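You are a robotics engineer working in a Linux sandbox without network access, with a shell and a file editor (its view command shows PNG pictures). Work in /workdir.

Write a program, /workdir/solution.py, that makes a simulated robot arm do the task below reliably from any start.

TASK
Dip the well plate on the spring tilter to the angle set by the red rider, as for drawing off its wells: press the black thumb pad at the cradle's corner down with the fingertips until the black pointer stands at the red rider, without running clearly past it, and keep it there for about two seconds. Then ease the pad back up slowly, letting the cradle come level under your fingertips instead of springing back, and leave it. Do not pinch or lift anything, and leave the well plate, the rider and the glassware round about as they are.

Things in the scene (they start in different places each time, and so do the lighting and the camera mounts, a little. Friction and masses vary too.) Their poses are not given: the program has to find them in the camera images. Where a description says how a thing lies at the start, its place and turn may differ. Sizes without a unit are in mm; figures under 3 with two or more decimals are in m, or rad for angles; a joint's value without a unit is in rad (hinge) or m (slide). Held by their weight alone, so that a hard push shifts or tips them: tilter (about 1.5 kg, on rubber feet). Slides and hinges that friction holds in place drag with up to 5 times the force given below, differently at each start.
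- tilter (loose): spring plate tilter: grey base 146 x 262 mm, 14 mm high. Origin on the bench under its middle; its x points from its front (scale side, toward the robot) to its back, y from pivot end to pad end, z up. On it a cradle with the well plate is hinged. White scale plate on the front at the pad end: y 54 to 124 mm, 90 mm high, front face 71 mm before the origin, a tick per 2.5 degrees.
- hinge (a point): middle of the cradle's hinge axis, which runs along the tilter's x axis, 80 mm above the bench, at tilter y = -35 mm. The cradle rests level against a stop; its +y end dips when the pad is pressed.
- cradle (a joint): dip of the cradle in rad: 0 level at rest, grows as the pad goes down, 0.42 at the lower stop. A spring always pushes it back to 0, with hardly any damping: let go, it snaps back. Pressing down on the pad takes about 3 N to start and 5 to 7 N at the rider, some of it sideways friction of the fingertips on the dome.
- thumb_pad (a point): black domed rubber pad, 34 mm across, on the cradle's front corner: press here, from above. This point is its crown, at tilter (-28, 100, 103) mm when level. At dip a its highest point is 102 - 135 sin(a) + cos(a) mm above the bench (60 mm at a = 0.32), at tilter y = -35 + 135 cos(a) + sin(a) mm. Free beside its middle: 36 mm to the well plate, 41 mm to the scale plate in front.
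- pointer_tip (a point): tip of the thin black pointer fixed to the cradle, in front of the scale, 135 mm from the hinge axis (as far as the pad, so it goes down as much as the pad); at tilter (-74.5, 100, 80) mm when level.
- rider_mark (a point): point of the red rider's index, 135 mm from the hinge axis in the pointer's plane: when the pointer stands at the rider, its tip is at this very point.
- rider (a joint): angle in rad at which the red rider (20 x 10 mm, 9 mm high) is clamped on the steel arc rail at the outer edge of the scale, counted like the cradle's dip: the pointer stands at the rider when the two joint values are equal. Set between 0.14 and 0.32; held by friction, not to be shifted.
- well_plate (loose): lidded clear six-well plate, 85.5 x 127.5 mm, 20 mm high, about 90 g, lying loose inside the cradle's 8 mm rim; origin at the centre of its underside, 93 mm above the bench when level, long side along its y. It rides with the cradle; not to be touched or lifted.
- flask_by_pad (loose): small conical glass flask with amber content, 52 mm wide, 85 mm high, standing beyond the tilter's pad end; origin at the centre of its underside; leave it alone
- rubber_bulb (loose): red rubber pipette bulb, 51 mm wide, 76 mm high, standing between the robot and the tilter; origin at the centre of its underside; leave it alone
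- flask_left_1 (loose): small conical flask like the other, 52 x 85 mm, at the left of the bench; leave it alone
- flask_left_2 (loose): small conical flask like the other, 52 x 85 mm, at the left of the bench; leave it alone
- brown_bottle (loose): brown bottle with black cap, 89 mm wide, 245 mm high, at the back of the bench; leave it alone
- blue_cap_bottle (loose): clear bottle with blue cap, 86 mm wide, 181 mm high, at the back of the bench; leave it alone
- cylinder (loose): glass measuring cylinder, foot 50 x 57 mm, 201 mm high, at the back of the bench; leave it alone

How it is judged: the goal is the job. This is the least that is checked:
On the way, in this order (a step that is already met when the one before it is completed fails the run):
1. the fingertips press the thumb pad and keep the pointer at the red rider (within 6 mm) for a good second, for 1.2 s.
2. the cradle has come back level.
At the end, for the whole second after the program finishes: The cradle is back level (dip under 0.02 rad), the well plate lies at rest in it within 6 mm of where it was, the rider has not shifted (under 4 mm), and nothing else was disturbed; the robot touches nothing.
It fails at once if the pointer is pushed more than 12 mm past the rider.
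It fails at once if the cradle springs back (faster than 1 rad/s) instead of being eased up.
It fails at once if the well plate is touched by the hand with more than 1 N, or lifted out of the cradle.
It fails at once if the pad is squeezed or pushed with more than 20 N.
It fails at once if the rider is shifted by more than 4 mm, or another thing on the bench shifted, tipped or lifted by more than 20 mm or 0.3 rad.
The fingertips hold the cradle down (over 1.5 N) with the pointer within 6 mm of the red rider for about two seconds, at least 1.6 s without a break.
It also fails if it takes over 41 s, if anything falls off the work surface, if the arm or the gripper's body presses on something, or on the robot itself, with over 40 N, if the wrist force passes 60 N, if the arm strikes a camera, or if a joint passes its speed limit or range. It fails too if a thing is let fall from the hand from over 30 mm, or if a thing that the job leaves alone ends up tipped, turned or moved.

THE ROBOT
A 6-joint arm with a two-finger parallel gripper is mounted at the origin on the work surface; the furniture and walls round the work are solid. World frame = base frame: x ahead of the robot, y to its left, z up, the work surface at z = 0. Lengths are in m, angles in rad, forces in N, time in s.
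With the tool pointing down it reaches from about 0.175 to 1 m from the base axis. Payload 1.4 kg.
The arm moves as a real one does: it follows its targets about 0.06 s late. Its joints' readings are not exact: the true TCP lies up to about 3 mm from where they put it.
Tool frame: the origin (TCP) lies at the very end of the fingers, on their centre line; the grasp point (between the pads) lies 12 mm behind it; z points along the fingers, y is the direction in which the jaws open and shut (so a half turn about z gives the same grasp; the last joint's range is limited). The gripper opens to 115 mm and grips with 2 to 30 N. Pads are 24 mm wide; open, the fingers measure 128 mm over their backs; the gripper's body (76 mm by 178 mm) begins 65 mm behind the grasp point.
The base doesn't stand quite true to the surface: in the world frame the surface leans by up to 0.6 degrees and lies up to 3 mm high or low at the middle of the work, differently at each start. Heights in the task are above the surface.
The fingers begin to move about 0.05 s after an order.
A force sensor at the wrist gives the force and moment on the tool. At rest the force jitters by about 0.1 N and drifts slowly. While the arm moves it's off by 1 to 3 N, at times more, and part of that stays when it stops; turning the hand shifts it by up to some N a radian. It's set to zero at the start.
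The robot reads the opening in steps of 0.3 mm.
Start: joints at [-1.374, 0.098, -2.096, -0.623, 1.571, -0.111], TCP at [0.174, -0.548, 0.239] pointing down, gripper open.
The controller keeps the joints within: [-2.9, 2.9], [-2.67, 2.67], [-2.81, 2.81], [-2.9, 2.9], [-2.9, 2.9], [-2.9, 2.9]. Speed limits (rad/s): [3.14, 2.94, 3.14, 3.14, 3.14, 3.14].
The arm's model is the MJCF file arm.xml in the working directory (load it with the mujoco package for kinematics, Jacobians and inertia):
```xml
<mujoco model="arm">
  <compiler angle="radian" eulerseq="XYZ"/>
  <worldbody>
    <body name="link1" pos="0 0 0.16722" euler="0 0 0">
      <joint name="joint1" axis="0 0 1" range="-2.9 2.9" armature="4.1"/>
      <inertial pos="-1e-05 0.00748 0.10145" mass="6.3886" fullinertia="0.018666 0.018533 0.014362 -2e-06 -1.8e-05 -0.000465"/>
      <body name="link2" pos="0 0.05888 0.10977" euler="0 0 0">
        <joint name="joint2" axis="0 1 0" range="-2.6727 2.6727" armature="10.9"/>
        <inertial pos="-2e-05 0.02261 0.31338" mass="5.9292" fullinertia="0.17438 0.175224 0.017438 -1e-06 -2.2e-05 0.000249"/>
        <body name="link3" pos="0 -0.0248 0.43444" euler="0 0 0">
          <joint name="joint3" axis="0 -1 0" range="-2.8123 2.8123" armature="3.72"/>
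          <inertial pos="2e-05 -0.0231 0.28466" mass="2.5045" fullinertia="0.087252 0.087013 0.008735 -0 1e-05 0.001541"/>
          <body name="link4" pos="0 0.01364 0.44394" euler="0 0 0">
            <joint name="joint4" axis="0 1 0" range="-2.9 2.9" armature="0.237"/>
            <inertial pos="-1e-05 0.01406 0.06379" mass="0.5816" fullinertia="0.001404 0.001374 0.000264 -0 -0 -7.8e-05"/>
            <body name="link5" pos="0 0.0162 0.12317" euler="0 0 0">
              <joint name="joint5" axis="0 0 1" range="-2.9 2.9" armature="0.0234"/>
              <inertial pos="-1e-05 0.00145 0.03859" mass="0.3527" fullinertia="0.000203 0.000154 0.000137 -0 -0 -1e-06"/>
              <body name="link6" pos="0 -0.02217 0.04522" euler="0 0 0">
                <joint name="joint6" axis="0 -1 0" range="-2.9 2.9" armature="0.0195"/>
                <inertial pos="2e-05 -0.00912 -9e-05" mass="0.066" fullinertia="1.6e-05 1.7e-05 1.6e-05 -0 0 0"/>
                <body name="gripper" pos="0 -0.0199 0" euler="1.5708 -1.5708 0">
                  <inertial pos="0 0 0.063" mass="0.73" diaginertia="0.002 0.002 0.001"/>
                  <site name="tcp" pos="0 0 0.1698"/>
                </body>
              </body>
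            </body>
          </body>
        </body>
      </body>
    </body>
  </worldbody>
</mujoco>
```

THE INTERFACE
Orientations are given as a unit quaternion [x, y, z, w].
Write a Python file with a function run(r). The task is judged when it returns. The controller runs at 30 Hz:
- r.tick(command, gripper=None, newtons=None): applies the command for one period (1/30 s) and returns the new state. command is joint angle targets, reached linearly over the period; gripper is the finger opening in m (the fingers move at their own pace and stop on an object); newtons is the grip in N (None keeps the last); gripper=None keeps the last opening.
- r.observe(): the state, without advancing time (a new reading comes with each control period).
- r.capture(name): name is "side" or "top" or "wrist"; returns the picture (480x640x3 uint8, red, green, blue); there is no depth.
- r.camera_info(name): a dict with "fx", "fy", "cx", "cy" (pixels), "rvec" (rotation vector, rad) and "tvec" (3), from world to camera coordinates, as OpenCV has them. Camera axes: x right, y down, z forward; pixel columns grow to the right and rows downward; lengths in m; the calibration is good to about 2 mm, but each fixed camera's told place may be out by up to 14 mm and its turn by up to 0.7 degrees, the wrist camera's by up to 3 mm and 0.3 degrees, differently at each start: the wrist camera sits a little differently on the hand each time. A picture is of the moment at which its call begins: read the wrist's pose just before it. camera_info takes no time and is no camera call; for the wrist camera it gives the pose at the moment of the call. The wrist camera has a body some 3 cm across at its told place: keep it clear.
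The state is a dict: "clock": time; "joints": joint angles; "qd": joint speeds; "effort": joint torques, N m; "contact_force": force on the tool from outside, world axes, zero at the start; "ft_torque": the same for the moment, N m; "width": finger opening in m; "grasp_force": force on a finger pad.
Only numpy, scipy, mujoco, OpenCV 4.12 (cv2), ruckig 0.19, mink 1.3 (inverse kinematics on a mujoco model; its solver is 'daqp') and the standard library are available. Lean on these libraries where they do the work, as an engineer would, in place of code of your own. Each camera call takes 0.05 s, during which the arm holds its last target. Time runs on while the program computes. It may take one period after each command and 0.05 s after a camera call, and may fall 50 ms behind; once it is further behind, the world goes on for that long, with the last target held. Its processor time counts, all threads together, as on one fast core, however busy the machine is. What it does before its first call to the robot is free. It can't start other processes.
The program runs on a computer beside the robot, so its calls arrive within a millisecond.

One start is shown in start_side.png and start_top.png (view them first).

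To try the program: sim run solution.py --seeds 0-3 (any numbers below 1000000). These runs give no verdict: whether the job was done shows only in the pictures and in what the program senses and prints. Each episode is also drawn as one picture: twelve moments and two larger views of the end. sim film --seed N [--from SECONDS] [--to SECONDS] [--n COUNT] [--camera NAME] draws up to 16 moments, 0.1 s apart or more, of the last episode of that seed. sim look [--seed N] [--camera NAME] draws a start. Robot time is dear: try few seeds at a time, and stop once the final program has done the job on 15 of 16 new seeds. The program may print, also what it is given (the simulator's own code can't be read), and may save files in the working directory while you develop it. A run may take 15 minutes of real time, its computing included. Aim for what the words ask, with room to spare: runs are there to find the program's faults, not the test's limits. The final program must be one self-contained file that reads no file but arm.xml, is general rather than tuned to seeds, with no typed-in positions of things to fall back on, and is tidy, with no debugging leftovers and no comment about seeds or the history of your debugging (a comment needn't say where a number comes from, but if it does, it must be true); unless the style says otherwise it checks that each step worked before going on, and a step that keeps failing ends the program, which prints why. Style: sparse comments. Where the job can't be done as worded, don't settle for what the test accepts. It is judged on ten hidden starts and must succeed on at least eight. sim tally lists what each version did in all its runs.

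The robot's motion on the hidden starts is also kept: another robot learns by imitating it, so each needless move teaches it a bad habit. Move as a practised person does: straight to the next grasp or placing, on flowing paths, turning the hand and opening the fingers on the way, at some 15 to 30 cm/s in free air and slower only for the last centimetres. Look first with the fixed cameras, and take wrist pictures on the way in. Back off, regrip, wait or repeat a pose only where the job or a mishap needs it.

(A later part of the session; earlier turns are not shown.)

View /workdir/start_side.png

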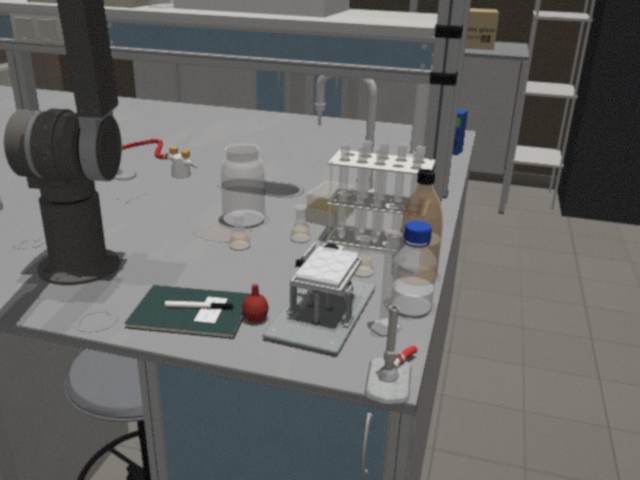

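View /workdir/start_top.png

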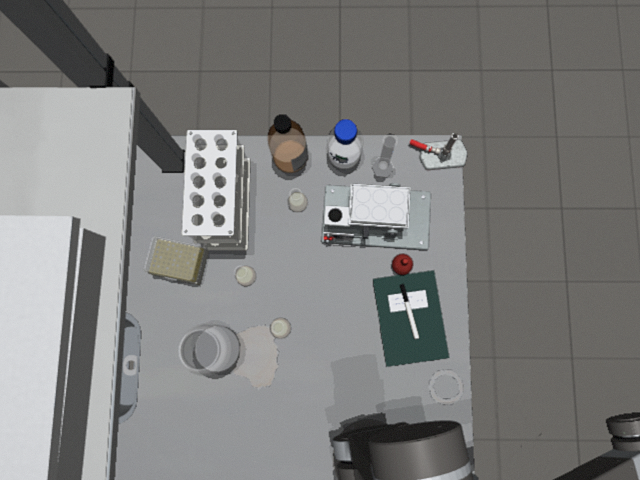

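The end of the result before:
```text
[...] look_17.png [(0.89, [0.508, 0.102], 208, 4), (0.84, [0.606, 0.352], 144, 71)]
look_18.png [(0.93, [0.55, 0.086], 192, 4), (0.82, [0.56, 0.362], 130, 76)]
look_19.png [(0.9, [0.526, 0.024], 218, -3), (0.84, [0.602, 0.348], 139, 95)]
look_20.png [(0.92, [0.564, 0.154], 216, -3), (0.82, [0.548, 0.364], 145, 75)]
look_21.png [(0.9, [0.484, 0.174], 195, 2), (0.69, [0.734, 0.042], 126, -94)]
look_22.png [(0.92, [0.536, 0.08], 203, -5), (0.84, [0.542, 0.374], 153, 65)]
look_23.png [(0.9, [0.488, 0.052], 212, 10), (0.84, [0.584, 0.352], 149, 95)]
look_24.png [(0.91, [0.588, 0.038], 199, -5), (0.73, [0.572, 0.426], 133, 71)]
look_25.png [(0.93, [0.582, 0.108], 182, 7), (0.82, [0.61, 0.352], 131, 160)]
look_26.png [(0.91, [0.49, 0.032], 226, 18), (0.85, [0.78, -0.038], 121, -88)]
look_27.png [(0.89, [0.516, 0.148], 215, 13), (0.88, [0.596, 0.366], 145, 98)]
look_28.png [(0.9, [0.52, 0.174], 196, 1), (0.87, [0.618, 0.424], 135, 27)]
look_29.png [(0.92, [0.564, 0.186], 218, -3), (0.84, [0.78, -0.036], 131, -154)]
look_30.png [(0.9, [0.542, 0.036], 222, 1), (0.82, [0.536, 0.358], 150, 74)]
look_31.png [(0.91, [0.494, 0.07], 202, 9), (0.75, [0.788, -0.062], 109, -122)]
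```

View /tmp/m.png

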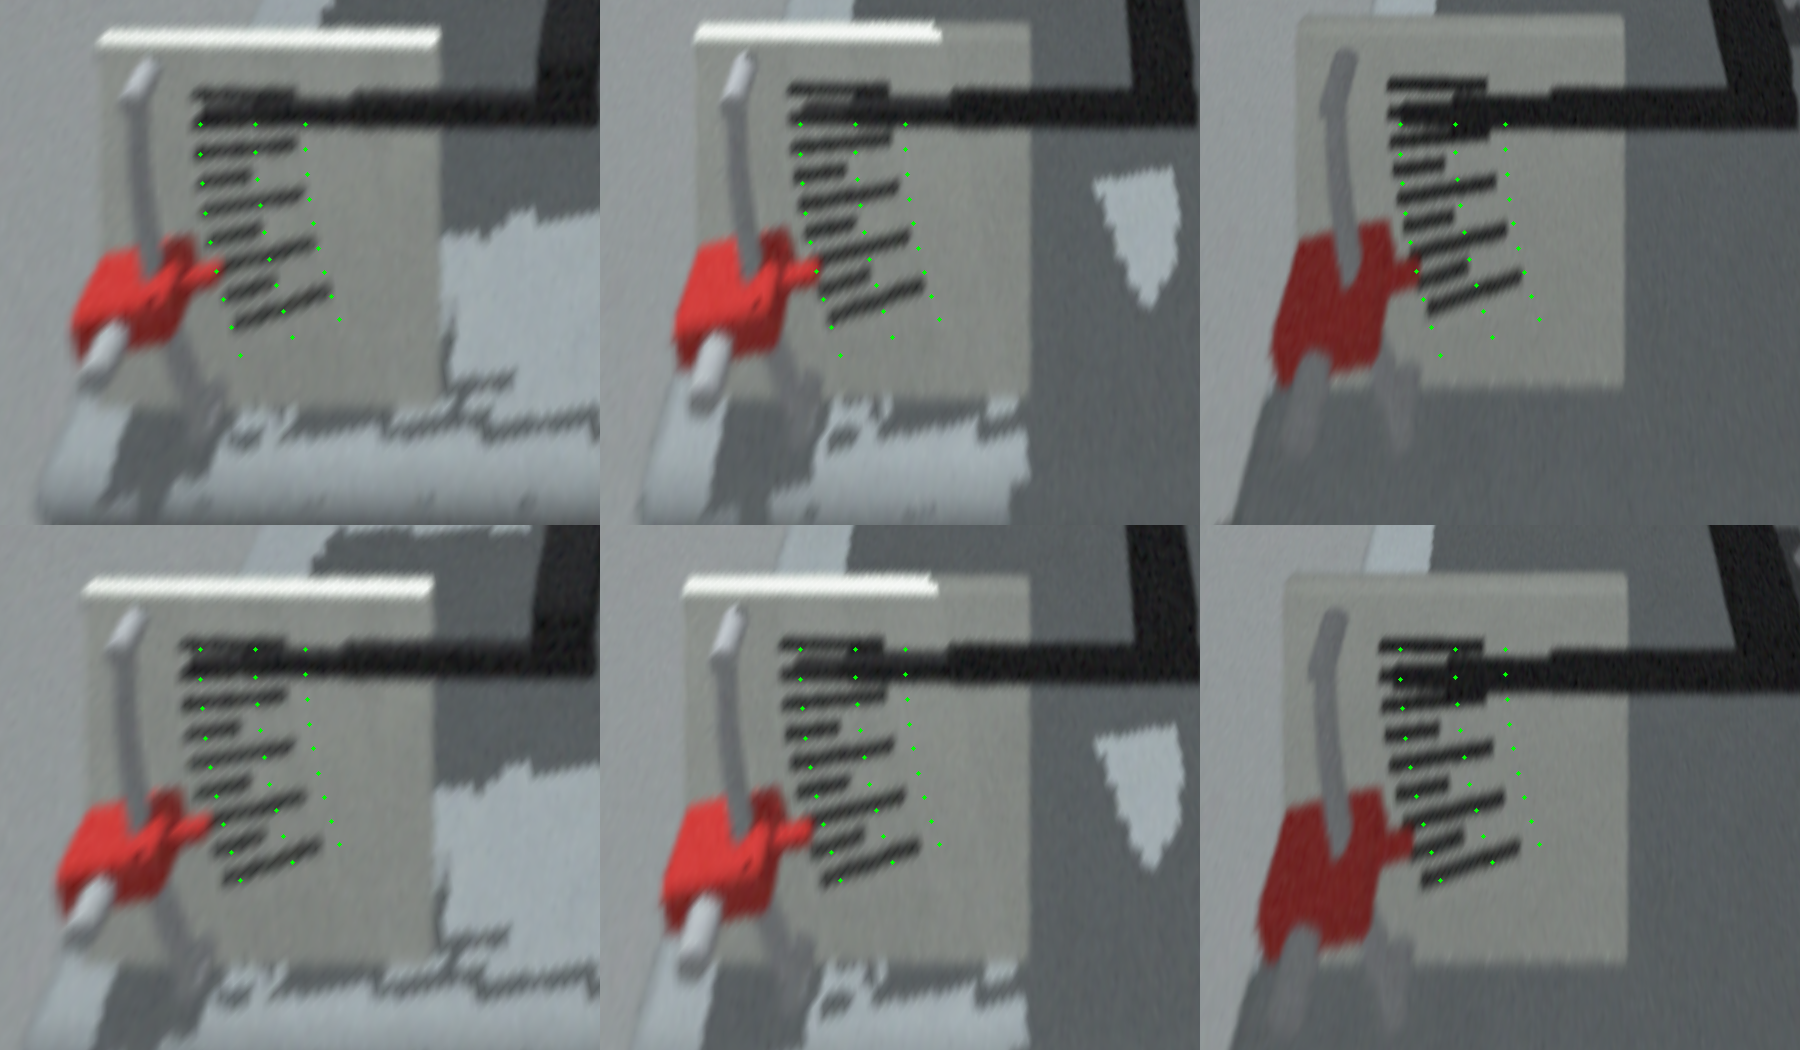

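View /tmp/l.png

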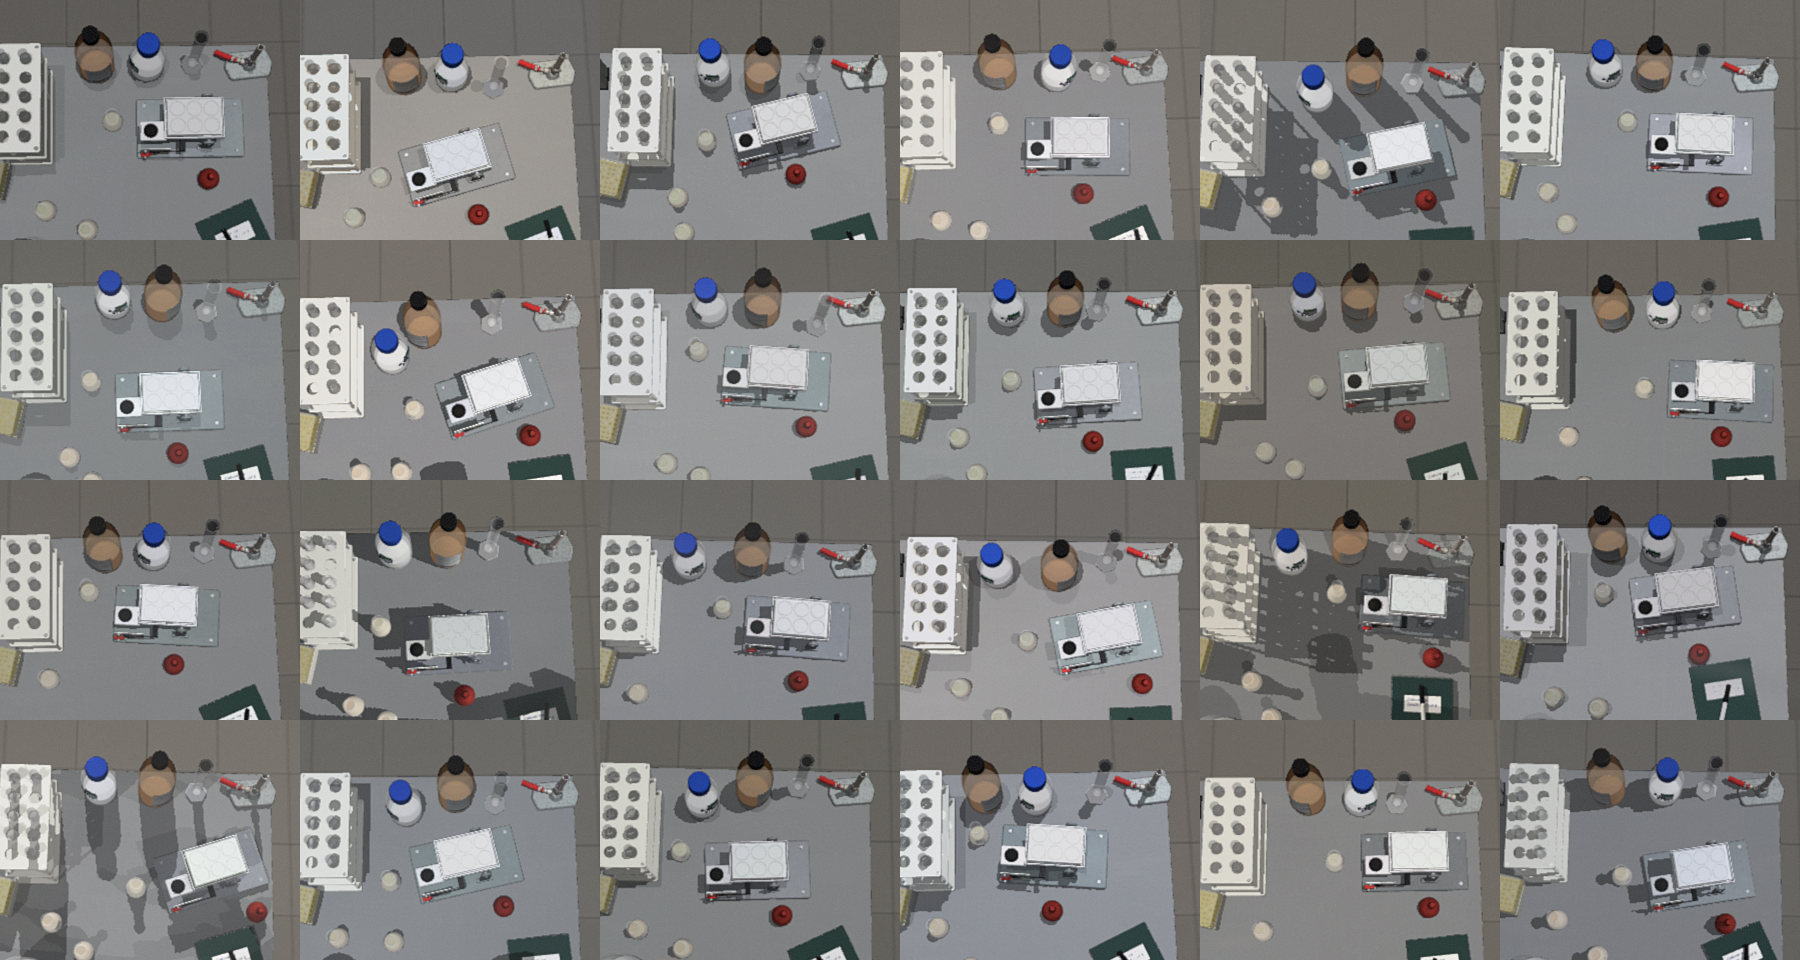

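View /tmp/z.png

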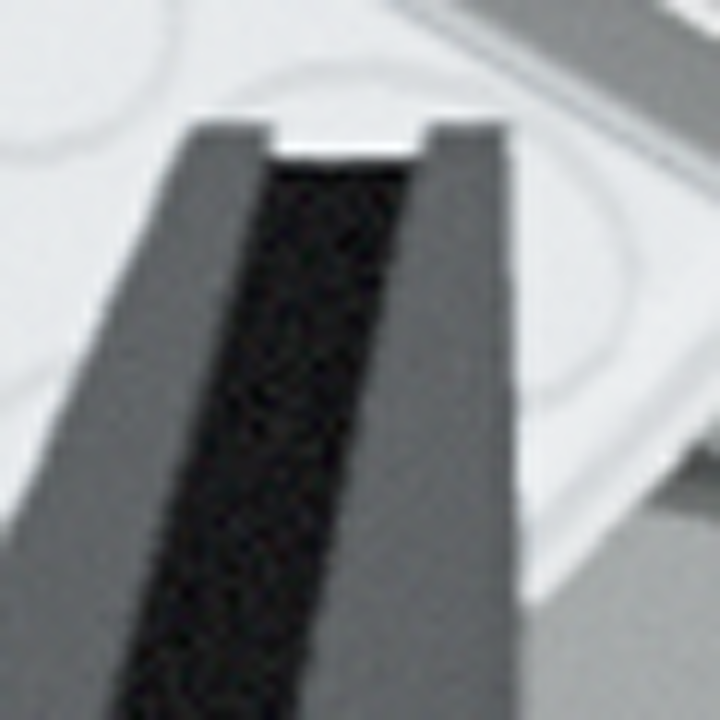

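```bash
cd /workdir; cat > solution.py <<'E'
"""Press the tilter's thumb pad until the pointer stands at the rider, hold it, ease it back up.

The top camera finds the tilter. The hand comes in with its camera on the scale's side, so that
the wrist pictures locate the pad on the way in and show pointer and rider during the press.
"""
import cv2
import mink
import mujoco
import numpy as np
import ruckig
from scipy.optimize import least_squares
from scipy.spatial.transform import Rotation, Slerp

DT = 1 / 30

# Tilter geometry in its own frame, cradle level.
HINGE_Y, HINGE_Z, LEVER = -0.035, 0.080, 0.135
CROWN = np.array([-0.028, 0.100, 0.103])
PAD = np.array([-0.028, 0.100, 0.096])      # centre of the dome's outline
PAD_RADIUS = 0.017
LID = np.array([0.0, 0.0, 0.113])
SCALE_X, POINTER_X = -0.0713, -0.0745
TICK_STEP, TICK_OUTER, TICK_LENGTHS = np.radians(2.5), 0.139, (0.020, 0.010)
SCALE_CENTRE = np.array([SCALE_X, 0.089, 0.049])
RIDER_RANGE = (0.12, 0.34)

LEAN = np.radians(15)                       # of the hand, for a better view of the scale's face
TIP_OFFSET = np.array([-0.002, -0.001, 0.0])
WRIST_TURN_MAX = 2.75
TRAVEL_SPEED, PRESS_SPEED, EASE_SPEED, LEAVE_SPEED = 0.28, 0.030, 0.022, 0.16
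ENTRY, LEAVE = 0.008, 0.060                 # path distances before the touch
LOOKS = (0.170, 0.085)
HOLD_TIME, TOLERANCE = 2.0, 0.0012
FORCE_MIN, FORCE_MAX = 1.5, 14.0


class Failure(Exception):
    pass


def rot_z(angle):
    return Rotation.from_euler("z", angle).as_matrix()


def grid(*axes):
    return np.stack(np.meshgrid(*axes, indexing="ij"), -1)


def arc(x, angles, radii):
    """Tilter points in the plane x, by dip (rows) and distance from the hinge (columns)."""
    a, r = np.meshgrid(angles, radii, indexing="ij")
    return np.stack([np.full_like(a, x), HINGE_Y + r * np.cos(a), HINGE_Z - r * np.sin(a)], -1)


def depth(dip):
    return LEVER * np.sin(dip)


class Pose:
    """The tilter's place, given by its pad and its turn about the vertical."""

    def __init__(self, pad, yaw):
        self.pad, self.yaw, self.rot = np.asarray(pad), yaw, rot_z(yaw)

    def __call__(self, points):
        return self.pad + (points - PAD) @ self.rot.T


class View:
    """A picture with its camera, read at world points."""

    def __init__(self, robot, name):
        info = robot.camera_info(name)
        self.image = robot.capture(name).astype(np.float32)
        self.rot = Rotation.from_rotvec(np.array(info["rvec"], float)).as_matrix()
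        self.shift = np.array(info["tvec"], float)
        self.focal = np.array([info["fx"], info["fy"]])
        self.centre = np.array([info["cx"], info["cy"]])

    def project(self, points):
        local = points @ self.rot.T + self.shift
        return local[..., :2] / local[..., 2:] * self.focal + self.centre

    def colour(self, points):
        pixels = self.project(points).astype(np.float32)
        return cv2.remap(self.image, pixels, None, cv2.INTER_LINEAR)

    def grey(self, points):
        return cv2.cvtColor(self.colour(points), cv2.COLOR_RGB2GRAY)

    def redness(self, points):
        rgb = self.colour(points)
        return (rgb[..., 0] - rgb[..., 1:].max(-1)) / (rgb[..., 0] + 20)


def dark_discs(view, xs, ys, z, count):
    """The best matches of a pad-sized dark disc on a light ground in a level plane."""
    step = xs[1] - xs[0]
    half = int(0.0215 / step + 0.5)
    radius = np.hypot(*np.mgrid[-half:half + 1, -half:half + 1]) * step
    points = grid(xs, ys, [z])[:, :, 0]
    score = cv2.matchTemplate(np.log(view.grey(points) + 15), np.float32(radius > PAD_RADIUS),
                              cv2.TM_CCOEFF_NORMED, mask=np.float32(radius < 0.0215))
    score = np.nan_to_num(score, posinf=0, neginf=0)
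    for _ in range(count):
        i, j = np.unravel_index(score.argmax(), score.shape)
        if score[i, j] < 0.55:
            return
        yield points[i + half, j + half]
        cv2.circle(score, (int(j), int(i)), half, 0, -1)


def find_tilter(view):
    """Coarse pose from above: a dark disc with the pale well plate and the red rider beside it."""
    lid = LID + grid(np.linspace(-0.040, 0.040, 14), np.linspace(-0.060, 0.060, 16), [0])[:, :, 0]
    rail = arc(POINTER_X, np.linspace(*RIDER_RANGE, 12), np.linspace(0.135, 0.160, 12))
    yaws = np.radians(np.arange(-60, 61))
    turned = np.stack([(lid - PAD).reshape(-1, 3) @ rot.T for rot in rot_z(yaws)])
    found = []
    for pad in dark_discs(view, np.arange(0.2, 0.9, 0.002), np.arange(-0.45, 0.45, 0.002), PAD[2], 20):
        grey = view.grey(pad + turned)
        paleness = grey.mean(1) - 2 * grey.std(1)
        pose = Pose(pad, yaws[paleness > paleness.max() - 3].mean())
        contrast = paleness.max() - view.grey(pad[None, None]).item()
        if contrast > 40 and view.redness(pose(rail)).max() > 0.2:
            found.append((contrast, pose))
    return max(found, key=lambda item: item[0])[1] if found else None


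def find_pad(view, pose):
    """A point on the sight line to the pad's centre, from a circle fitted to its outline."""
    span = np.arange(-0.065, 0.065, 0.001)
    turns = np.linspace(0, 2 * np.pi, 48, endpoint=False)
    rays = np.stack([np.cos(turns), np.sin(turns), 0 * turns], -1)
    radii = np.arange(0.008, 0.0225, 0.0002)
    for centre in dark_discs(view, pose.pad[0] + span, pose.pad[1] + span, pose.pad[2], 3):
        grey = view.grey(centre + rays[:, None] * radii[:, None])
        dark, light = np.median(grey[:, :20]), np.median(grey.max(1))
        outside = grey > 0.65 * dark + 0.35 * light
        ends = outside.any(1) & ~outside[:, 0]
        if light < 2 * dark or ends.sum() < 28:
            continue
        edge = (rays * radii[outside.argmax(1), None])[ends, :2]
        fit = least_squares(lambda c: np.linalg.norm(edge - c[:2], axis=1) - c[2],
                            [0, 0, PAD_RADIUS], loss="cauchy", f_scale=0.0007)
        if abs(fit.x[2] - PAD_RADIUS) < 0.002 and (abs(fit.fun) < 0.001).sum() >= 26:
            return centre + [*fit.x[:2], 0]
    return None


def find_scale(view, pose):
    """A point on the sight line to SCALE_CENTRE, from the ticks below the level pointer."""
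    step, half, reach = 0.0003, 68, 28
    span = np.arange(-half - reach, half + reach + 1) * step
    points = SCALE_CENTRE + grid([0], span, span)[0]
    inner = points[reach:-reach, reach:-reach]
    y, z = inner[..., 1] - HINGE_Y, HINGE_Z - inner[..., 2]
    radius, angle = np.hypot(y, z), np.arctan2(z, y)
    tick = np.clip(np.round(angle / TICK_STEP), 0, 8).astype(int)
    ink = ((abs(angle - tick * TICK_STEP) * radius < 0.0012) & (radius < TICK_OUTER)
           & (radius > TICK_OUTER - np.take(TICK_LENGTHS, tick % 2)))
    mask = (angle > 2.7 * TICK_STEP) & (angle < 9.2 * TICK_STEP) & (radius > 0.110) & (radius < TICK_OUTER - 0.002)
    red = np.log(view.colour(pose(points))[..., 0] + 15)       # hides most of the rider
    red -= cv2.GaussianBlur(red, None, 12)
    template = cv2.GaussianBlur(np.float32(~ink), None, 1.5)
    template -= cv2.GaussianBlur(template, None, 12)
    score = cv2.matchTemplate(red, template, cv2.TM_CCOEFF_NORMED, mask=np.float32(mask))
    i, j = np.unravel_index(np.nan_to_num(score, posinf=0).argmax(), score.shape)
    if not score[i, j] > 0.5 or min(i, j) == 0 or max(i, j) == 2 * reach:
        return None
    return pose(points[i + half, j + half])


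def fit_pose(sightings, coarse):
    """The pose that best explains (view, tilter point, world point on its sight line) triples."""
    def residuals(x):
        pose = Pose(x[:3], x[3])
        pixels = [view.project(pose(point)) - view.project(seen) for view, point, seen in sightings]
        return np.concatenate([np.ravel(pixels) / 0.4, [(x[2] - PAD[2]) / 0.004, (x[3] - coarse.yaw) / 0.04]])

    x = least_squares(residuals, [*coarse.pad, coarse.yaw], method="lm").x
    return Pose(x[:3], x[3])


def band_centre(angles, profile, level):
    """Middle of the band round the profile's peak that lies above the level."""
    peak = profile.argmax()
    before, after = np.flatnonzero(profile[:peak] < level), np.flatnonzero(profile[peak:] < level)
    if not (before.size and after.size):
        return None
    return (angles[before[-1]] + angles[peak + after[0]]) / 2


def read_rider(view, pose):
    """The rider's dip, from the innermost 3 mm of its red index."""
    angles, radii = np.arange(0.07, 0.39, 0.001), np.arange(0.128, 0.150, 0.00025)
    red = cv2.blur(view.redness(pose(arc(POINTER_X, angles, radii))), (3, 9))
    if red.max() < 0.2:
        return None
    tip = np.argmax(red.max(0) > 0.5 * red.max())
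    profile = red[:, tip + 2:tip + 12].mean(1)
    dip = band_centre(angles, profile, 0.5 * profile.max())
    if dip is None or abs(radii[tip] - LEVER) > 0.004 or not RIDER_RANGE[0] < dip < RIDER_RANGE[1]:
        return None
    return dip


def read_pointer(view, pose):
    """The cradle's dip, from where the pointer crosses the blank part of the scale."""
    angles = np.arange(-0.06, 0.40, 0.001)
    grey = view.grey(pose(arc(POINTER_X, angles, np.linspace(0.107, 0.113, 12)))).mean(1)
    dark, light = grey.min(), np.median(grey)
    if light < 1.8 * dark:
        return None
    return band_centre(angles, -grey, -(0.6 * dark + 0.4 * light))


class Hand:
    """Moves the shut fingertips along one path: a curve in from the start, then straight down.

    `height` is the distance left along it to the touch, negative once the pad is down. New
    knowledge of the pad's place shifts the path smoothly.
    """

    def __init__(self, robot):
        self.robot, self.state = robot, robot.observe()
        self.config = mink.Configuration(mujoco.MjModel.from_xml_path("arm.xml"))
        self.task = mink.FrameTask("tcp", "site", 1.0, 1.0)
        self.joints = np.array(self.state["joints"])
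        self.free_force = np.zeros(3)
        self.planner = ruckig.Ruckig(4, DT)
        self.goal, self.sample = ruckig.InputParameter(4), ruckig.OutputParameter(4)
        self.goal.synchronization = ruckig.Synchronization.No
        self.goal.max_jerk = [3.0] * 4

    def tcp(self, joints):
        self.config.update(joints)
        frame = self.config.get_transform_frame_to_world("tcp", "site")
        return frame.translation(), frame.rotation().as_matrix()

    def solve(self, position, rotation, joints):
        self.config.update(joints)
        self.task.set_target(mink.SE3.from_rotation_and_translation(mink.SO3.from_matrix(rotation), position))
        for _ in range(30):
            self.config.integrate_inplace(mink.solve_ik(self.config, [self.task], 1.0, "daqp", 1e-6), 1.0)
            if np.linalg.norm(self.task.compute_error(self.config)) < 1e-5:
                return self.config.q.copy()
        raise Failure("the pad is out of reach")

    def plan(self, pose):
        start, start_rot = self.tcp(self.joints)
        self.touch = pose(CROWN + TIP_OFFSET)
        lean = pose.rot @ Rotation.from_euler("y", -LEAN).as_matrix()
        fingers_down = np.diag([-1.0, 1.0, -1.0])

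        # Turn the camera towards the front of the scale, as far as the last joint allows.
        bearing = np.arctan2(self.touch[1], self.touch[0])
        seed = np.array([bearing, *self.joints[1:5], WRIST_TURN_MAX])
        turn = 0.3
        turn += max(0.0, self.solve(self.touch, lean @ rot_z(turn) @ fingers_down, seed)[5] - WRIST_TURN_MAX)
        self.turning = Slerp([0, 1], Rotation.from_matrix([start_rot, lean @ rot_z(turn) @ fingers_down]))

        entry = self.touch + [0, 0, ENTRY]
        u = np.linspace(0, 1, 400)[:, None]
        self.curve = ((1 - u) ** 3 * entry + 3 * u * (1 - u) ** 2 * (entry + [0, 0, 0.13])
                      + 3 * u ** 2 * (1 - u) * (2 * start + entry + [0, 0, 0.1]) / 3 + u ** 3 * start)
        self.heights = ENTRY + np.r_[0, np.cumsum(np.linalg.norm(np.diff(self.curve, axis=0), axis=1))]
        self.goal.current_position = self.goal.target_position = [self.heights[-1], 0, 0, 0]

    def aim(self, pose):
        self.goal.target_position = [self.goal.target_position[0], *(pose(CROWN + TIP_OFFSET) - self.touch)]

    def head_for(self, height, speed, end_velocity=0.0, brake=0.22):
        self.goal.target_position = [height, *self.goal.target_position[1:]]
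        self.goal.target_velocity = [end_velocity, 0, 0, 0]
        self.goal.max_velocity = [speed, 0.08, 0.08, 0.08]
        self.goal.max_acceleration = [brake, 0.4, 0.4, 0.4]
        self.goal.min_acceleration = [-0.5, -0.4, -0.4, -0.4]

    @property
    def height(self):
        return self.goal.current_position[0]

    @property
    def measured_height(self):
        """As `height`, but from the joint readings; holds on the straight part of the path."""
        return self.tcp(self.state["joints"])[0][2] - self.touch[2] - self.goal.current_position[3]

    @property
    def force(self):
        return np.array(self.state["contact_force"]) - self.free_force

    def step(self):
        """Advances one period; tells whether the goal is reached."""
        result = self.planner.update(self.goal, self.sample)
        self.sample.pass_to_input(self.goal)
        height, *shift = self.goal.current_position
        position = np.array([np.interp(height, self.heights, axis) for axis in self.curve.T]) + shift
        position[2] += min(0.0, height - ENTRY)
        u = np.interp(height, [LOOKS[1], self.heights[-1]], [1, 0])
        rotation = self.turning(np.sin(u * np.pi / 2)).as_matrix()
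        self.joints = self.solve(position, rotation, self.joints)
        self.state = self.robot.tick(self.joints, gripper=0.0, newtons=20)
        return result == ruckig.Result.Finished

    def guarded_step(self):
        done = self.step()
        if np.linalg.norm(self.force) > FORCE_MAX:
            raise Failure("the hand meets too much force")
        return done

    def run_down_to(self, height):
        while self.height > height:
            if self.guarded_step():
                break

    def settle(self, periods=4):
        while not self.guarded_step():
            pass
        for _ in range(periods):
            self.guarded_step()


def survey(robot):
    for _ in range(3):
        pose = find_tilter(View(robot, "top"))
        if pose:
            return pose
    raise Failure("the top camera does not show the tilter")


def approach(robot, hand, coarse):
    """Flies in to just above the pad; returns the tilter's pose and the rider's dip."""
    hand.plan(coarse)
    hand.head_for(ENTRY, TRAVEL_SPEED, -PRESS_SPEED)
    pose, sightings, rider = coarse, [], None
    spare_looks = (0.06, 0.045, 0.045)
    for count, height in enumerate(LOOKS + spare_looks, 1):
        if count > len(LOOKS):
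            hand.head_for(height, TRAVEL_SPEED, brake=0.8)
        hand.run_down_to(height)
        view = View(robot, "wrist")
        pad = find_pad(view, pose)
        if pad is not None:
            sightings.append((view, PAD, pad))
            pose = fit_pose(sightings, coarse)
        scale = find_scale(view, pose) if sightings else None
        if scale is not None:
            sightings.append((view, SCALE_CENTRE, scale))
            pose = fit_pose(sightings, coarse)
            rider = read_rider(view, pose) or rider
        hand.aim(pose)
        if count >= len(LOOKS) and rider is not None:
            break
    else:
        raise Failure("the wrist camera does not show the pad, the scale and the rider")
    if count > len(LOOKS):
        hand.head_for(ENTRY, LEAVE_SPEED, -PRESS_SPEED)
    hand.run_down_to(ENTRY + 0.001)
    hand.free_force = np.array(hand.state["contact_force"])
    return pose, rider


def read_gap(robot, pose, rider):
    """How much further the pad has to go down for the pointer to stand at the rider."""
    for _ in range(3):
        view = View(robot, "wrist")
        pointer = read_pointer(view, pose)
        if pointer is not None:
            return depth(read_rider(view, pose) or rider) - depth(pointer)
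    raise Failure("the wrist camera does not show the pointer")


def press(robot, hand, pose, rider):
    target = -depth(rider)
    hand.head_for(target, PRESS_SPEED)
    hand.run_down_to(target + 0.007)
    height = hand.measured_height
    gap = read_gap(robot, pose, rider)
    if abs(height - gap - target) > 0.009:
        raise Failure("the cradle does not follow the fingertips")
    target = height - gap
    for _ in range(4):
        hand.head_for(target, PRESS_SPEED)
        hand.settle()
        arrived = hand.state["clock"]
        gap = read_gap(robot, pose, rider)
        if abs(gap) < TOLERANCE:
            return arrived
        target -= np.clip(gap, -0.005, 0.005)
    raise Failure("the pointer does not settle at the rider")


def hold(robot, hand, pose, rider, since):
    forces = []
    while hand.state["clock"] < since + HOLD_TIME - 0.2:
        hand.guarded_step()
        forces.append(hand.force[2])
    gap = read_gap(robot, pose, rider)
    if np.median(forces) < FORCE_MIN or abs(gap) > 0.004:
        raise Failure("the cradle was not held at the rider")
    print(f"held at {rider:.3f} rad with {np.median(forces):.1f} N, pointer {-1000 * gap:+.1f} mm past the rider")


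def release(hand):
    """Lets the cradle rise under the fingertips, then lifts them clear."""
    if hand.height < ENTRY:
        hand.head_for(ENTRY, EASE_SPEED, EASE_SPEED)
        while hand.height < ENTRY - 0.001:
            hand.step()
    if hand.height < LEAVE:
        hand.head_for(LEAVE, LEAVE_SPEED, brake=0.5)
        while not hand.step():
            pass


def run(r):
    hand = Hand(r)
    try:
        coarse = survey(r)
        try:
            pose, rider = approach(r, hand, coarse)
            hold(r, hand, pose, rider, press(r, hand, pose, rider))
        finally:
            release(hand)
        dip = read_pointer(View(r, "wrist"), pose)
        if dip is None or abs(dip) > 0.03:
            raise Failure("the cradle is not seen to be level again")
        print(f"done, cradle level ({dip:+.3f} rad)")
    except Failure as failure:
        print(f"stopped: {failure}")
E
cat > dev/wrap.py <<'E'


_run = run
class _Log:
    def __init__(s, r): s.r=r; s.ticks=[]; s.pics=[]; s.state=r.observe()
    def observe(s): return s.r.observe()
    def camera_info(s,n): s.info=s.r.camera_info(n); return s.info
    def capture(s,n):
        st=s.r.observe(); im=s.r.capture(n); s.pics.append((n,s.info,im,st)); return im
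    def tick(s,q,**k):
        st=s.r.tick(q,**k); s.ticks.append((np.array(q),st)); return st
def run(r):
    import pickle,time
    l=_Log(r)
    try: _run(l)
    finally:
        for n in ('side','top'):
            l.camera_info(n); l.capture(n)
        name=f'dev/logs/{time.time():.3f}.pkl'; print(name); pickle.dump((l.ticks,l.pics),open(name,'wb'))
E
mkdir -p dev/logs
cat > dev/off1.py <<'E'
import sys,pickle,time,glob; sys.path.insert(0,'.')
from solution import *
class Fake:
    def __init__(s,c,im): s.c,s.im=c,im
    def camera_info(s,n): return s.c
    def capture(s,n): return s.im
V=lambda c,im: View(Fake(c,im),'x')
if __name__=='__main__':
    top,pad,yaw,log=pickle.load(open('dev/p1.pkl','rb'))
    t=time.process_time(); co=find_tilter(V(*top)); print(co.pad,co.yaw,time.process_time()-t)
    pose=co; S=[]
    for s,c,im in log:
        t=time.process_time()
        v=V(c,im); p=find_pad(v,pose); S.append((v,PAD,p)); pose=fit_pose(S,co)
        q=find_scale(v,pose); S.append((v,SCALE_CENTRE,q)); pose=fit_pose(S,co)
        print(pose.pad,pose.yaw,read_rider(v,pose),read_pointer(v,pose),time.process_time()-t)
    print([ (v.project(pose(a))-v.project(b)).round(2) for v,a,b in S])
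    for i in range(2,32):
        p=find_tilter(V(top[0],cv2.imread(f'pics/look_{i}.png')[...,::-1])); print(i,p and (p.pad.round(3),round(np.degrees(p.yaw),1)),end='; ')
E
python dev/off1.py
```

```text
[0.534 0.066 0.096] -0.09599310885968812 0.03782312499999996
[0.52939534 0.07175273 0.09528652] -0.07525736188712906 0.22800000000000015 -0.00649999999999995 0.01799521999999998
[0.52816149 0.07111037 0.096618  ] -0.06784655904333498 0.22650000000000015 -0.0034999999999999476 0.017368700000000015
[0.52763537 0.07080919 0.0970489 ] -0.07176117344920029 0.23000000000000015 -0.0019999999999999463 0.018318221000000023
[array([-0.22, -0.11]), array([-0.1 , -0.67]), array([-0.19,  0.02]), array([ 0.49, -0.29]), array([0.09, 0.48]), array([-0.12,  0.18])]
2 (array([0.494, 0.106, 0.096]), np.float64(19.0)); 3 (array([0.54 , 0.128, 0.096]), np.float64(0.0)); 4 (array([0.55 , 0.138, 0.096]), np.float64(-1.5)); 5 (array([0.492, 0.068, 0.096]), np.float64(-2.0)); 6 (array([0.536, 0.082, 0.096]), np.float64(3.0)); 7 (array([0.528, 0.16 , 0.096]), np.float64(3.5)); 8 (array([0.574, 0.094, 0.096]), np.float64(1.5)); 9 (array([0.462, 0.168, 0.096]), np.float64(16.0)); 10 (array([0.552, 0.106, 0.096]), np.float64(14.5)); 11 (array([0.532, 0.126, 0.096]), np.float64(0.5)); 12 (array([0.486, 0.074, 0.096]), np.float64(12.0)); 13 (array([0.544, 0.07 , 0.096]), np.float64(-2.5)); 14 (array([0.49 , 0.15 , 0.096]), np.float64(2.0)); 15 (array([0.48 , 0.078, 0.096]), np.float64(17.0)); 16 (array([0.56 , 0.134, 0.096]), np.float64(-3.5)); 17 (array([0.508, 0.102, 0.096]), np.float64(4.5)); 18 (array([0.55 , 0.086, 0.096]), np.float64(4.5)); 19 (array([0.526, 0.024, 0.096]), np.float64(-2.5)); 20 (array([0.564, 0.154, 0.096]), np.float64(-2.0)); 21 (array([0.484, 0.174, 0.096]), np.float64(2.0)); 22 (array([0.536, 0.08 , 0.096]), np.float64(-4.0)); 23 (array([0.488, 0.052, 0.096]), np.float64(8.5)); 24 (array([0.588, 0.038, 0.096]), np.float64(-4.0)); 25 (array([0.582, 0.108, 0.096]), np.float64(7.5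)); 26 (array([0.49 , 0.032, 0.096]), np.float64(18.5)); 27 (array([0.518, 0.148, 0.096]), np.float64(12.0)); 28 (array([0.52 , 0.174, 0.096]), np.float64(1.5)); 29 (array([0.564, 0.186, 0.096]), np.float64(-2.5)); 30 (array([0.542, 0.036, 0.096]), np.float64(1.5)); 31 (array([0.494, 0.07 , 0.096]), np.float64(9.0));
```

```bash
cd /workdir; cat > dev/dry.py <<'E'
import sys,time; sys.path.insert(0,'.')
from solution import *
class F:
    def __init__(s): s.q=np.array([-1.374,0.098,-2.096,-0.623,1.571,-0.111]); s.Q=[s.q]
    def observe(s): return dict(joints=s.q,contact_force=np.zeros(3),clock=len(s.Q)*DT)
    def tick(s,q,**k): s.q=q; s.Q.append(q); return s.observe()
for pad,yaw in [((.44,.0),.4),((.44,.2),-.15),((.61,0),-.15),((.61,.21),.4),((.53,.07),-.07)]:
    f=F(); h=Hand(f); pose=Pose([*pad,.096],yaw); t=time.process_time()
    h.plan(pose); h.head_for(ENTRY,TRAVEL_SPEED,-PRESS_SPEED); h.run_down_to(ENTRY+.001); n=len(f.Q)
    h.head_for(-depth(.32),PRESS_SPEED); h.settle(); qe=f.q; release(h)
    Q=np.array(f.Q); P=np.array([h.tcp(q)[0] for q in Q]); v=np.linalg.norm(np.diff(P,axis=0),axis=1)/DT
    L=(P-pose.pad)@pose.rot+PAD
    over=(abs(L[:,0])<.07)&(abs(L[:,1])<.075)
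    print(n*DT,len(Q)*DT,'qd',(abs(np.diff(Q,axis=0)).max(0)/DT).round(2),'qdd',(abs(np.diff(Q,2,axis=0)).max(0)/DT**2).round(1),qe.round(2),Q.max(0)[5].round(2),Q.min(0)[2].round(2),'over plate z',L[over,2].min(initial=1).round(3),'ms/tick',(time.process_time()-t)/len(Q)*1e3)
print(v.round(3))
E
python dev/dry.py
```

```text
3.2333333333333334 8.366666666666667 qd [0.74 0.57 0.39 0.66 0.21 1.17] qdd [0.9 2.2 0.7 2.3 0.4 2.1] [-0.22  0.43 -2.63 -1.7   1.72  2.23] 2.23 -2.65 over plate z 0.17 ms/tick 0.2254187450199203
Traceback (most recent call last):
  File "/workdir/dev/dry.py", line 9, in <module>
    h.plan(pose); h.head_for(ENTRY,TRAVEL_SPEED,-PRESS_SPEED); h.run_down_to(ENTRY+.001); n=len(f.Q)
    ~~~~~~^^^^^^
  File "/workdir/solution.py", line 260, in plan
    turn += max(0.0, self.solve(self.touch, lean @ rot_z(turn) @ fingers_down, seed)[5] - WRIST_TURN_MAX)
                     ~~~~~~~~~~^^^^^^^^^^^^^^^^^^^^^^^^^^^^^^^^^^^^^^^^^^^^^^^^^^^^^
  File "/workdir/solution.py", line 248, in solve
    raise Failure("the pad is out of reach")
solution.Failure: the pad is out of reach
```

```bash
cd /workdir; python - <<'E'
s=open('solution.py').read()
a=s.index("        turn = 0.3\n"); b=s.index("        self.turning =")
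s=s[:a]+"""        sideways = self.solve(self.touch, lean @ rot_z(np.pi / 2) @ fingers_down, seed)
        turn = max(0.3, np.pi / 2 + sideways[5] - WRIST_TURN_MAX)
"""+s[b:]
s=s.replace("seed = np.array([bearing, *self.joints[1:5], WRIST_TURN_MAX])","seed = np.array([bearing, *self.joints[1:5], np.pi / 2])")
open('solution.py','w').write(s)
E
python dev/dry.py
```

```text
3.2333333333333334 8.366666666666667 qd [0.74 0.57 0.39 0.66 0.21 1.17] qdd [0.9 2.2 0.7 2.3 0.4 2.1] [-0.22  0.43 -2.63 -1.7   1.72  2.23] 2.23 -2.65 over plate z 0.17 ms/tick 0.22844615936255028
3.9 9.0 qd [0.95 0.72 0.49 0.56 0.25 1.29] qdd [1.2 1.9 0.9 1.6 0.4 1.7] [ 0.35  0.47 -2.51 -1.64  1.45  2.75] 2.75 -2.75 over plate z 0.154 ms/tick 0.22866874814814817
3.5666666666666664 8.666666666666666 qd [0.64 0.43 0.32 0.42 0.19 1.42] qdd [0.7 1.3 0.6 1.1 0.4 2.5] [-0.1   0.58 -2.22 -1.49  1.56  2.75] 2.75 -2.45 over plate z 0.16 ms/tick 0.22372714230769303
4.166666666666667 9.3 qd [0.67 0.51 0.35 0.45 0.15 1.11] qdd [0.7 1.3 0.7 1.  0.3 1.8] [ 0.21  0.62 -2.13 -1.43  1.62  2.66] 2.66 -2.52 over plate z 0.164 ms/tick 0.2266926630824369
3.6 8.733333333333333 qd [0.74 0.51 0.39 0.47 0.19 1.33] qdd [0.9 1.6 0.8 1.4 0.4 2.3] [ 0.02  0.52 -2.4  -1.61  1.55  2.75] 2.75 -2.58 over plate z 0.161 ms/tick 0.23104320610687024
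[0.001 0.004 0.011 0.021 0.034 0.05  0.067 0.083 0.1   0.117 0.133 0.15
 0.167 0.183 0.2   0.217 0.233 0.249 0.262 0.271 0.277 0.28  0.28  0.28
 0.28  0.28  0.28  0.28  0.28  0.28  0.28  0.28  0.28  0.28  0.28  0.28
 0.28  0.28  0.28  0.28  0.28  0.28  0.28  0.28  0.28  0.28  0.28  0.28
 0.28  0.28  0.28  0.28  0.28  0.28  0.28  0.28  0.28  0.28  0.28  0.28
 0.28  0.28  0.28  0.28  0.28  0.28  0.28  0.28  0.28  0.28  0.28  0.28
 0.278 0.272 0.265 0.257 0.25  0.243 0.235 0.228 0.221 0.213 0.206 0.199
 0.191 0.184 0.177 0.169 0.162 0.155 0.147 0.14  0.133 0.125 0.118 0.111
 0.103 0.096 0.089 0.081 0.074 0.067 0.059 0.052 0.045 0.038 0.032 0.03
 0.029 0.03  0.03  0.03  0.03  0.03  0.03  0.03  0.03  0.03  0.03  0.03
 0.03  0.03  0.03  0.03  0.03  0.03  0.03  0.03  0.03  0.03  0.03  0.03
 0.03  0.03  0.03  0.03  0.03  0.03  0.03  0.03  0.03  0.03  0.03  0.03
 0.03  0.03  0.03  0.03  0.03  0.03  0.03  0.03  0.03  0.03  0.03  0.029
 0.026 0.02  0.012 0.005 0.001 0.    0.    0.    0.    0.    0.001 0.004
 0.01  0.017 0.021 0.022 0.022 0.022 0.022 0.022 0.022 0.022 0.022 0.022
 0.022 0.022 0.022 0.022 0.022 0.022 0.022 0.022 0.022 0.022 0.022 0.022
 0.022 0.022 0.022 0.022 0.022 0.022 0.022 0.022 0.022 0.022 0.022 0.022
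 0.022 0.022 0.022 0.022 0.022 0.022 0.022 0.022 0.022 0.022 0.022 0.022
 0.022 0.022 0.022 0.022 0.022 0.022 0.022 0.022 0.022 0.022 0.022 0.022
 0.022 0.022 0.022 0.022 0.022 0.022 0.022 0.022 0.022 0.023 0.026 0.033
 0.043 0.056 0.072 0.088 0.102 0.112 0.119 0.123 0.123 0.12  0.113 0.104
 0.091 0.075 0.058 0.041 0.027 0.015 0.007 0.002 0.   ]
```

```bash
cd /workdir; python - <<'E'
s=open('solution.py').read()
a=s.index("        u = np.linspace(0, 1, 400)"); b=s.index("        self.heights =")
s=s[:a]+"""        via = (2 * start + entry) / 3 + [0, 0, 0.03]
        via[:2] *= np.hypot(*start[:2]) / np.hypot(*via[:2])       # keeps the elbow from folding up
        u = np.linspace(0, 1, 400)[:, None]
        self.curve = ((1 - u) ** 3 * entry + 3 * u * (1 - u) ** 2 * (entry + [0, 0, 0.13])
                      + 3 * u ** 2 * (1 - u) * via + u ** 3 * start)
"""+s[b:]
open('solution.py','w').write(s)
E
python dev/dry.py | head -5; cat solution.py dev/wrap.py > dev/logged.py; sim run dev/logged.py --seeds 0-1
```

```text
3.2666666666666666 8.4 qd [0.67 0.51 0.36 0.56 0.21 1.2 ] qdd [0.9 2.2 0.8 2.3 0.4 2.3] [-0.22  0.43 -2.63 -1.7   1.72  2.23] 2.23 -2.64 over plate z 0.162 ms/tick 0.24257496031746073
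3.933333333333333 9.066666666666666 qd [0.81 0.48 0.39 0.36 0.22 1.12] qdd [0.9 1.8 0.8 1.6 0.3 1.9] [ 0.35  0.47 -2.51 -1.64  1.45  2.75] 2.75 -2.66 over plate z 0.151 ms/tick 0.24034994485294178
3.5666666666666664 8.7 qd [0.59 0.35 0.24 0.39 0.19 1.41] qdd [0.7 1.3 0.5 1.1 0.4 2.6] [-0.1   0.58 -2.22 -1.49  1.56  2.75] 2.75 -2.37 over plate z 0.159 ms/tick 0.23491099999999984
4.2 9.333333333333334 qd [0.6  0.4  0.26 0.37 0.15 1.02] qdd [0.7 1.2 0.5 1.  0.3 1.8] [ 0.21  0.62 -2.13 -1.43  1.62  2.66] 2.66 -2.4 over plate z 0.158 ms/tick 0.24574810357142884
3.6333333333333333 8.766666666666666 qd [0.67 0.38 0.31 0.4  0.18 1.3 ] qdd [0.7 1.6 0.7 1.4 0.4 2.4] [ 0.02  0.52 -2.4  -1.61  1.55  2.75] 2.75 -2.51 over plate z 0.155 ms/tick 0.238753813688213
seed 0: ran (11.28 s)
  peaks (forces smoothed over 0.04 s; joint_speed as a share of its limit): {'wrist_N': 6.46, 'joint_speed': 0.41}
  printed:
    held at 0.216 rad with 5.8 N, pointer +0.4 mm past the rider
    done, cradle level (-0.015 rad)
    dev/logs/1799226209.696.pkl
seed 1: ran (11.32 s)
  peaks (forces smoothed over 0.04 s; joint_speed as a share of its limit): {'wrist_N': 6.41, 'joint_speed': 0.35}
  printed:
    held at 0.228 rad with 5.3 N, pointer -0.1 mm past the rider
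    done, cradle level (-0.012 rad)
    dev/logs/1799226209.589.pkl
seed 0 drawn, picture: /workdir/pics/film_4_0.png
seed 1 drawn, picture: /workdir/pics/film_4_1.png
2 run
```

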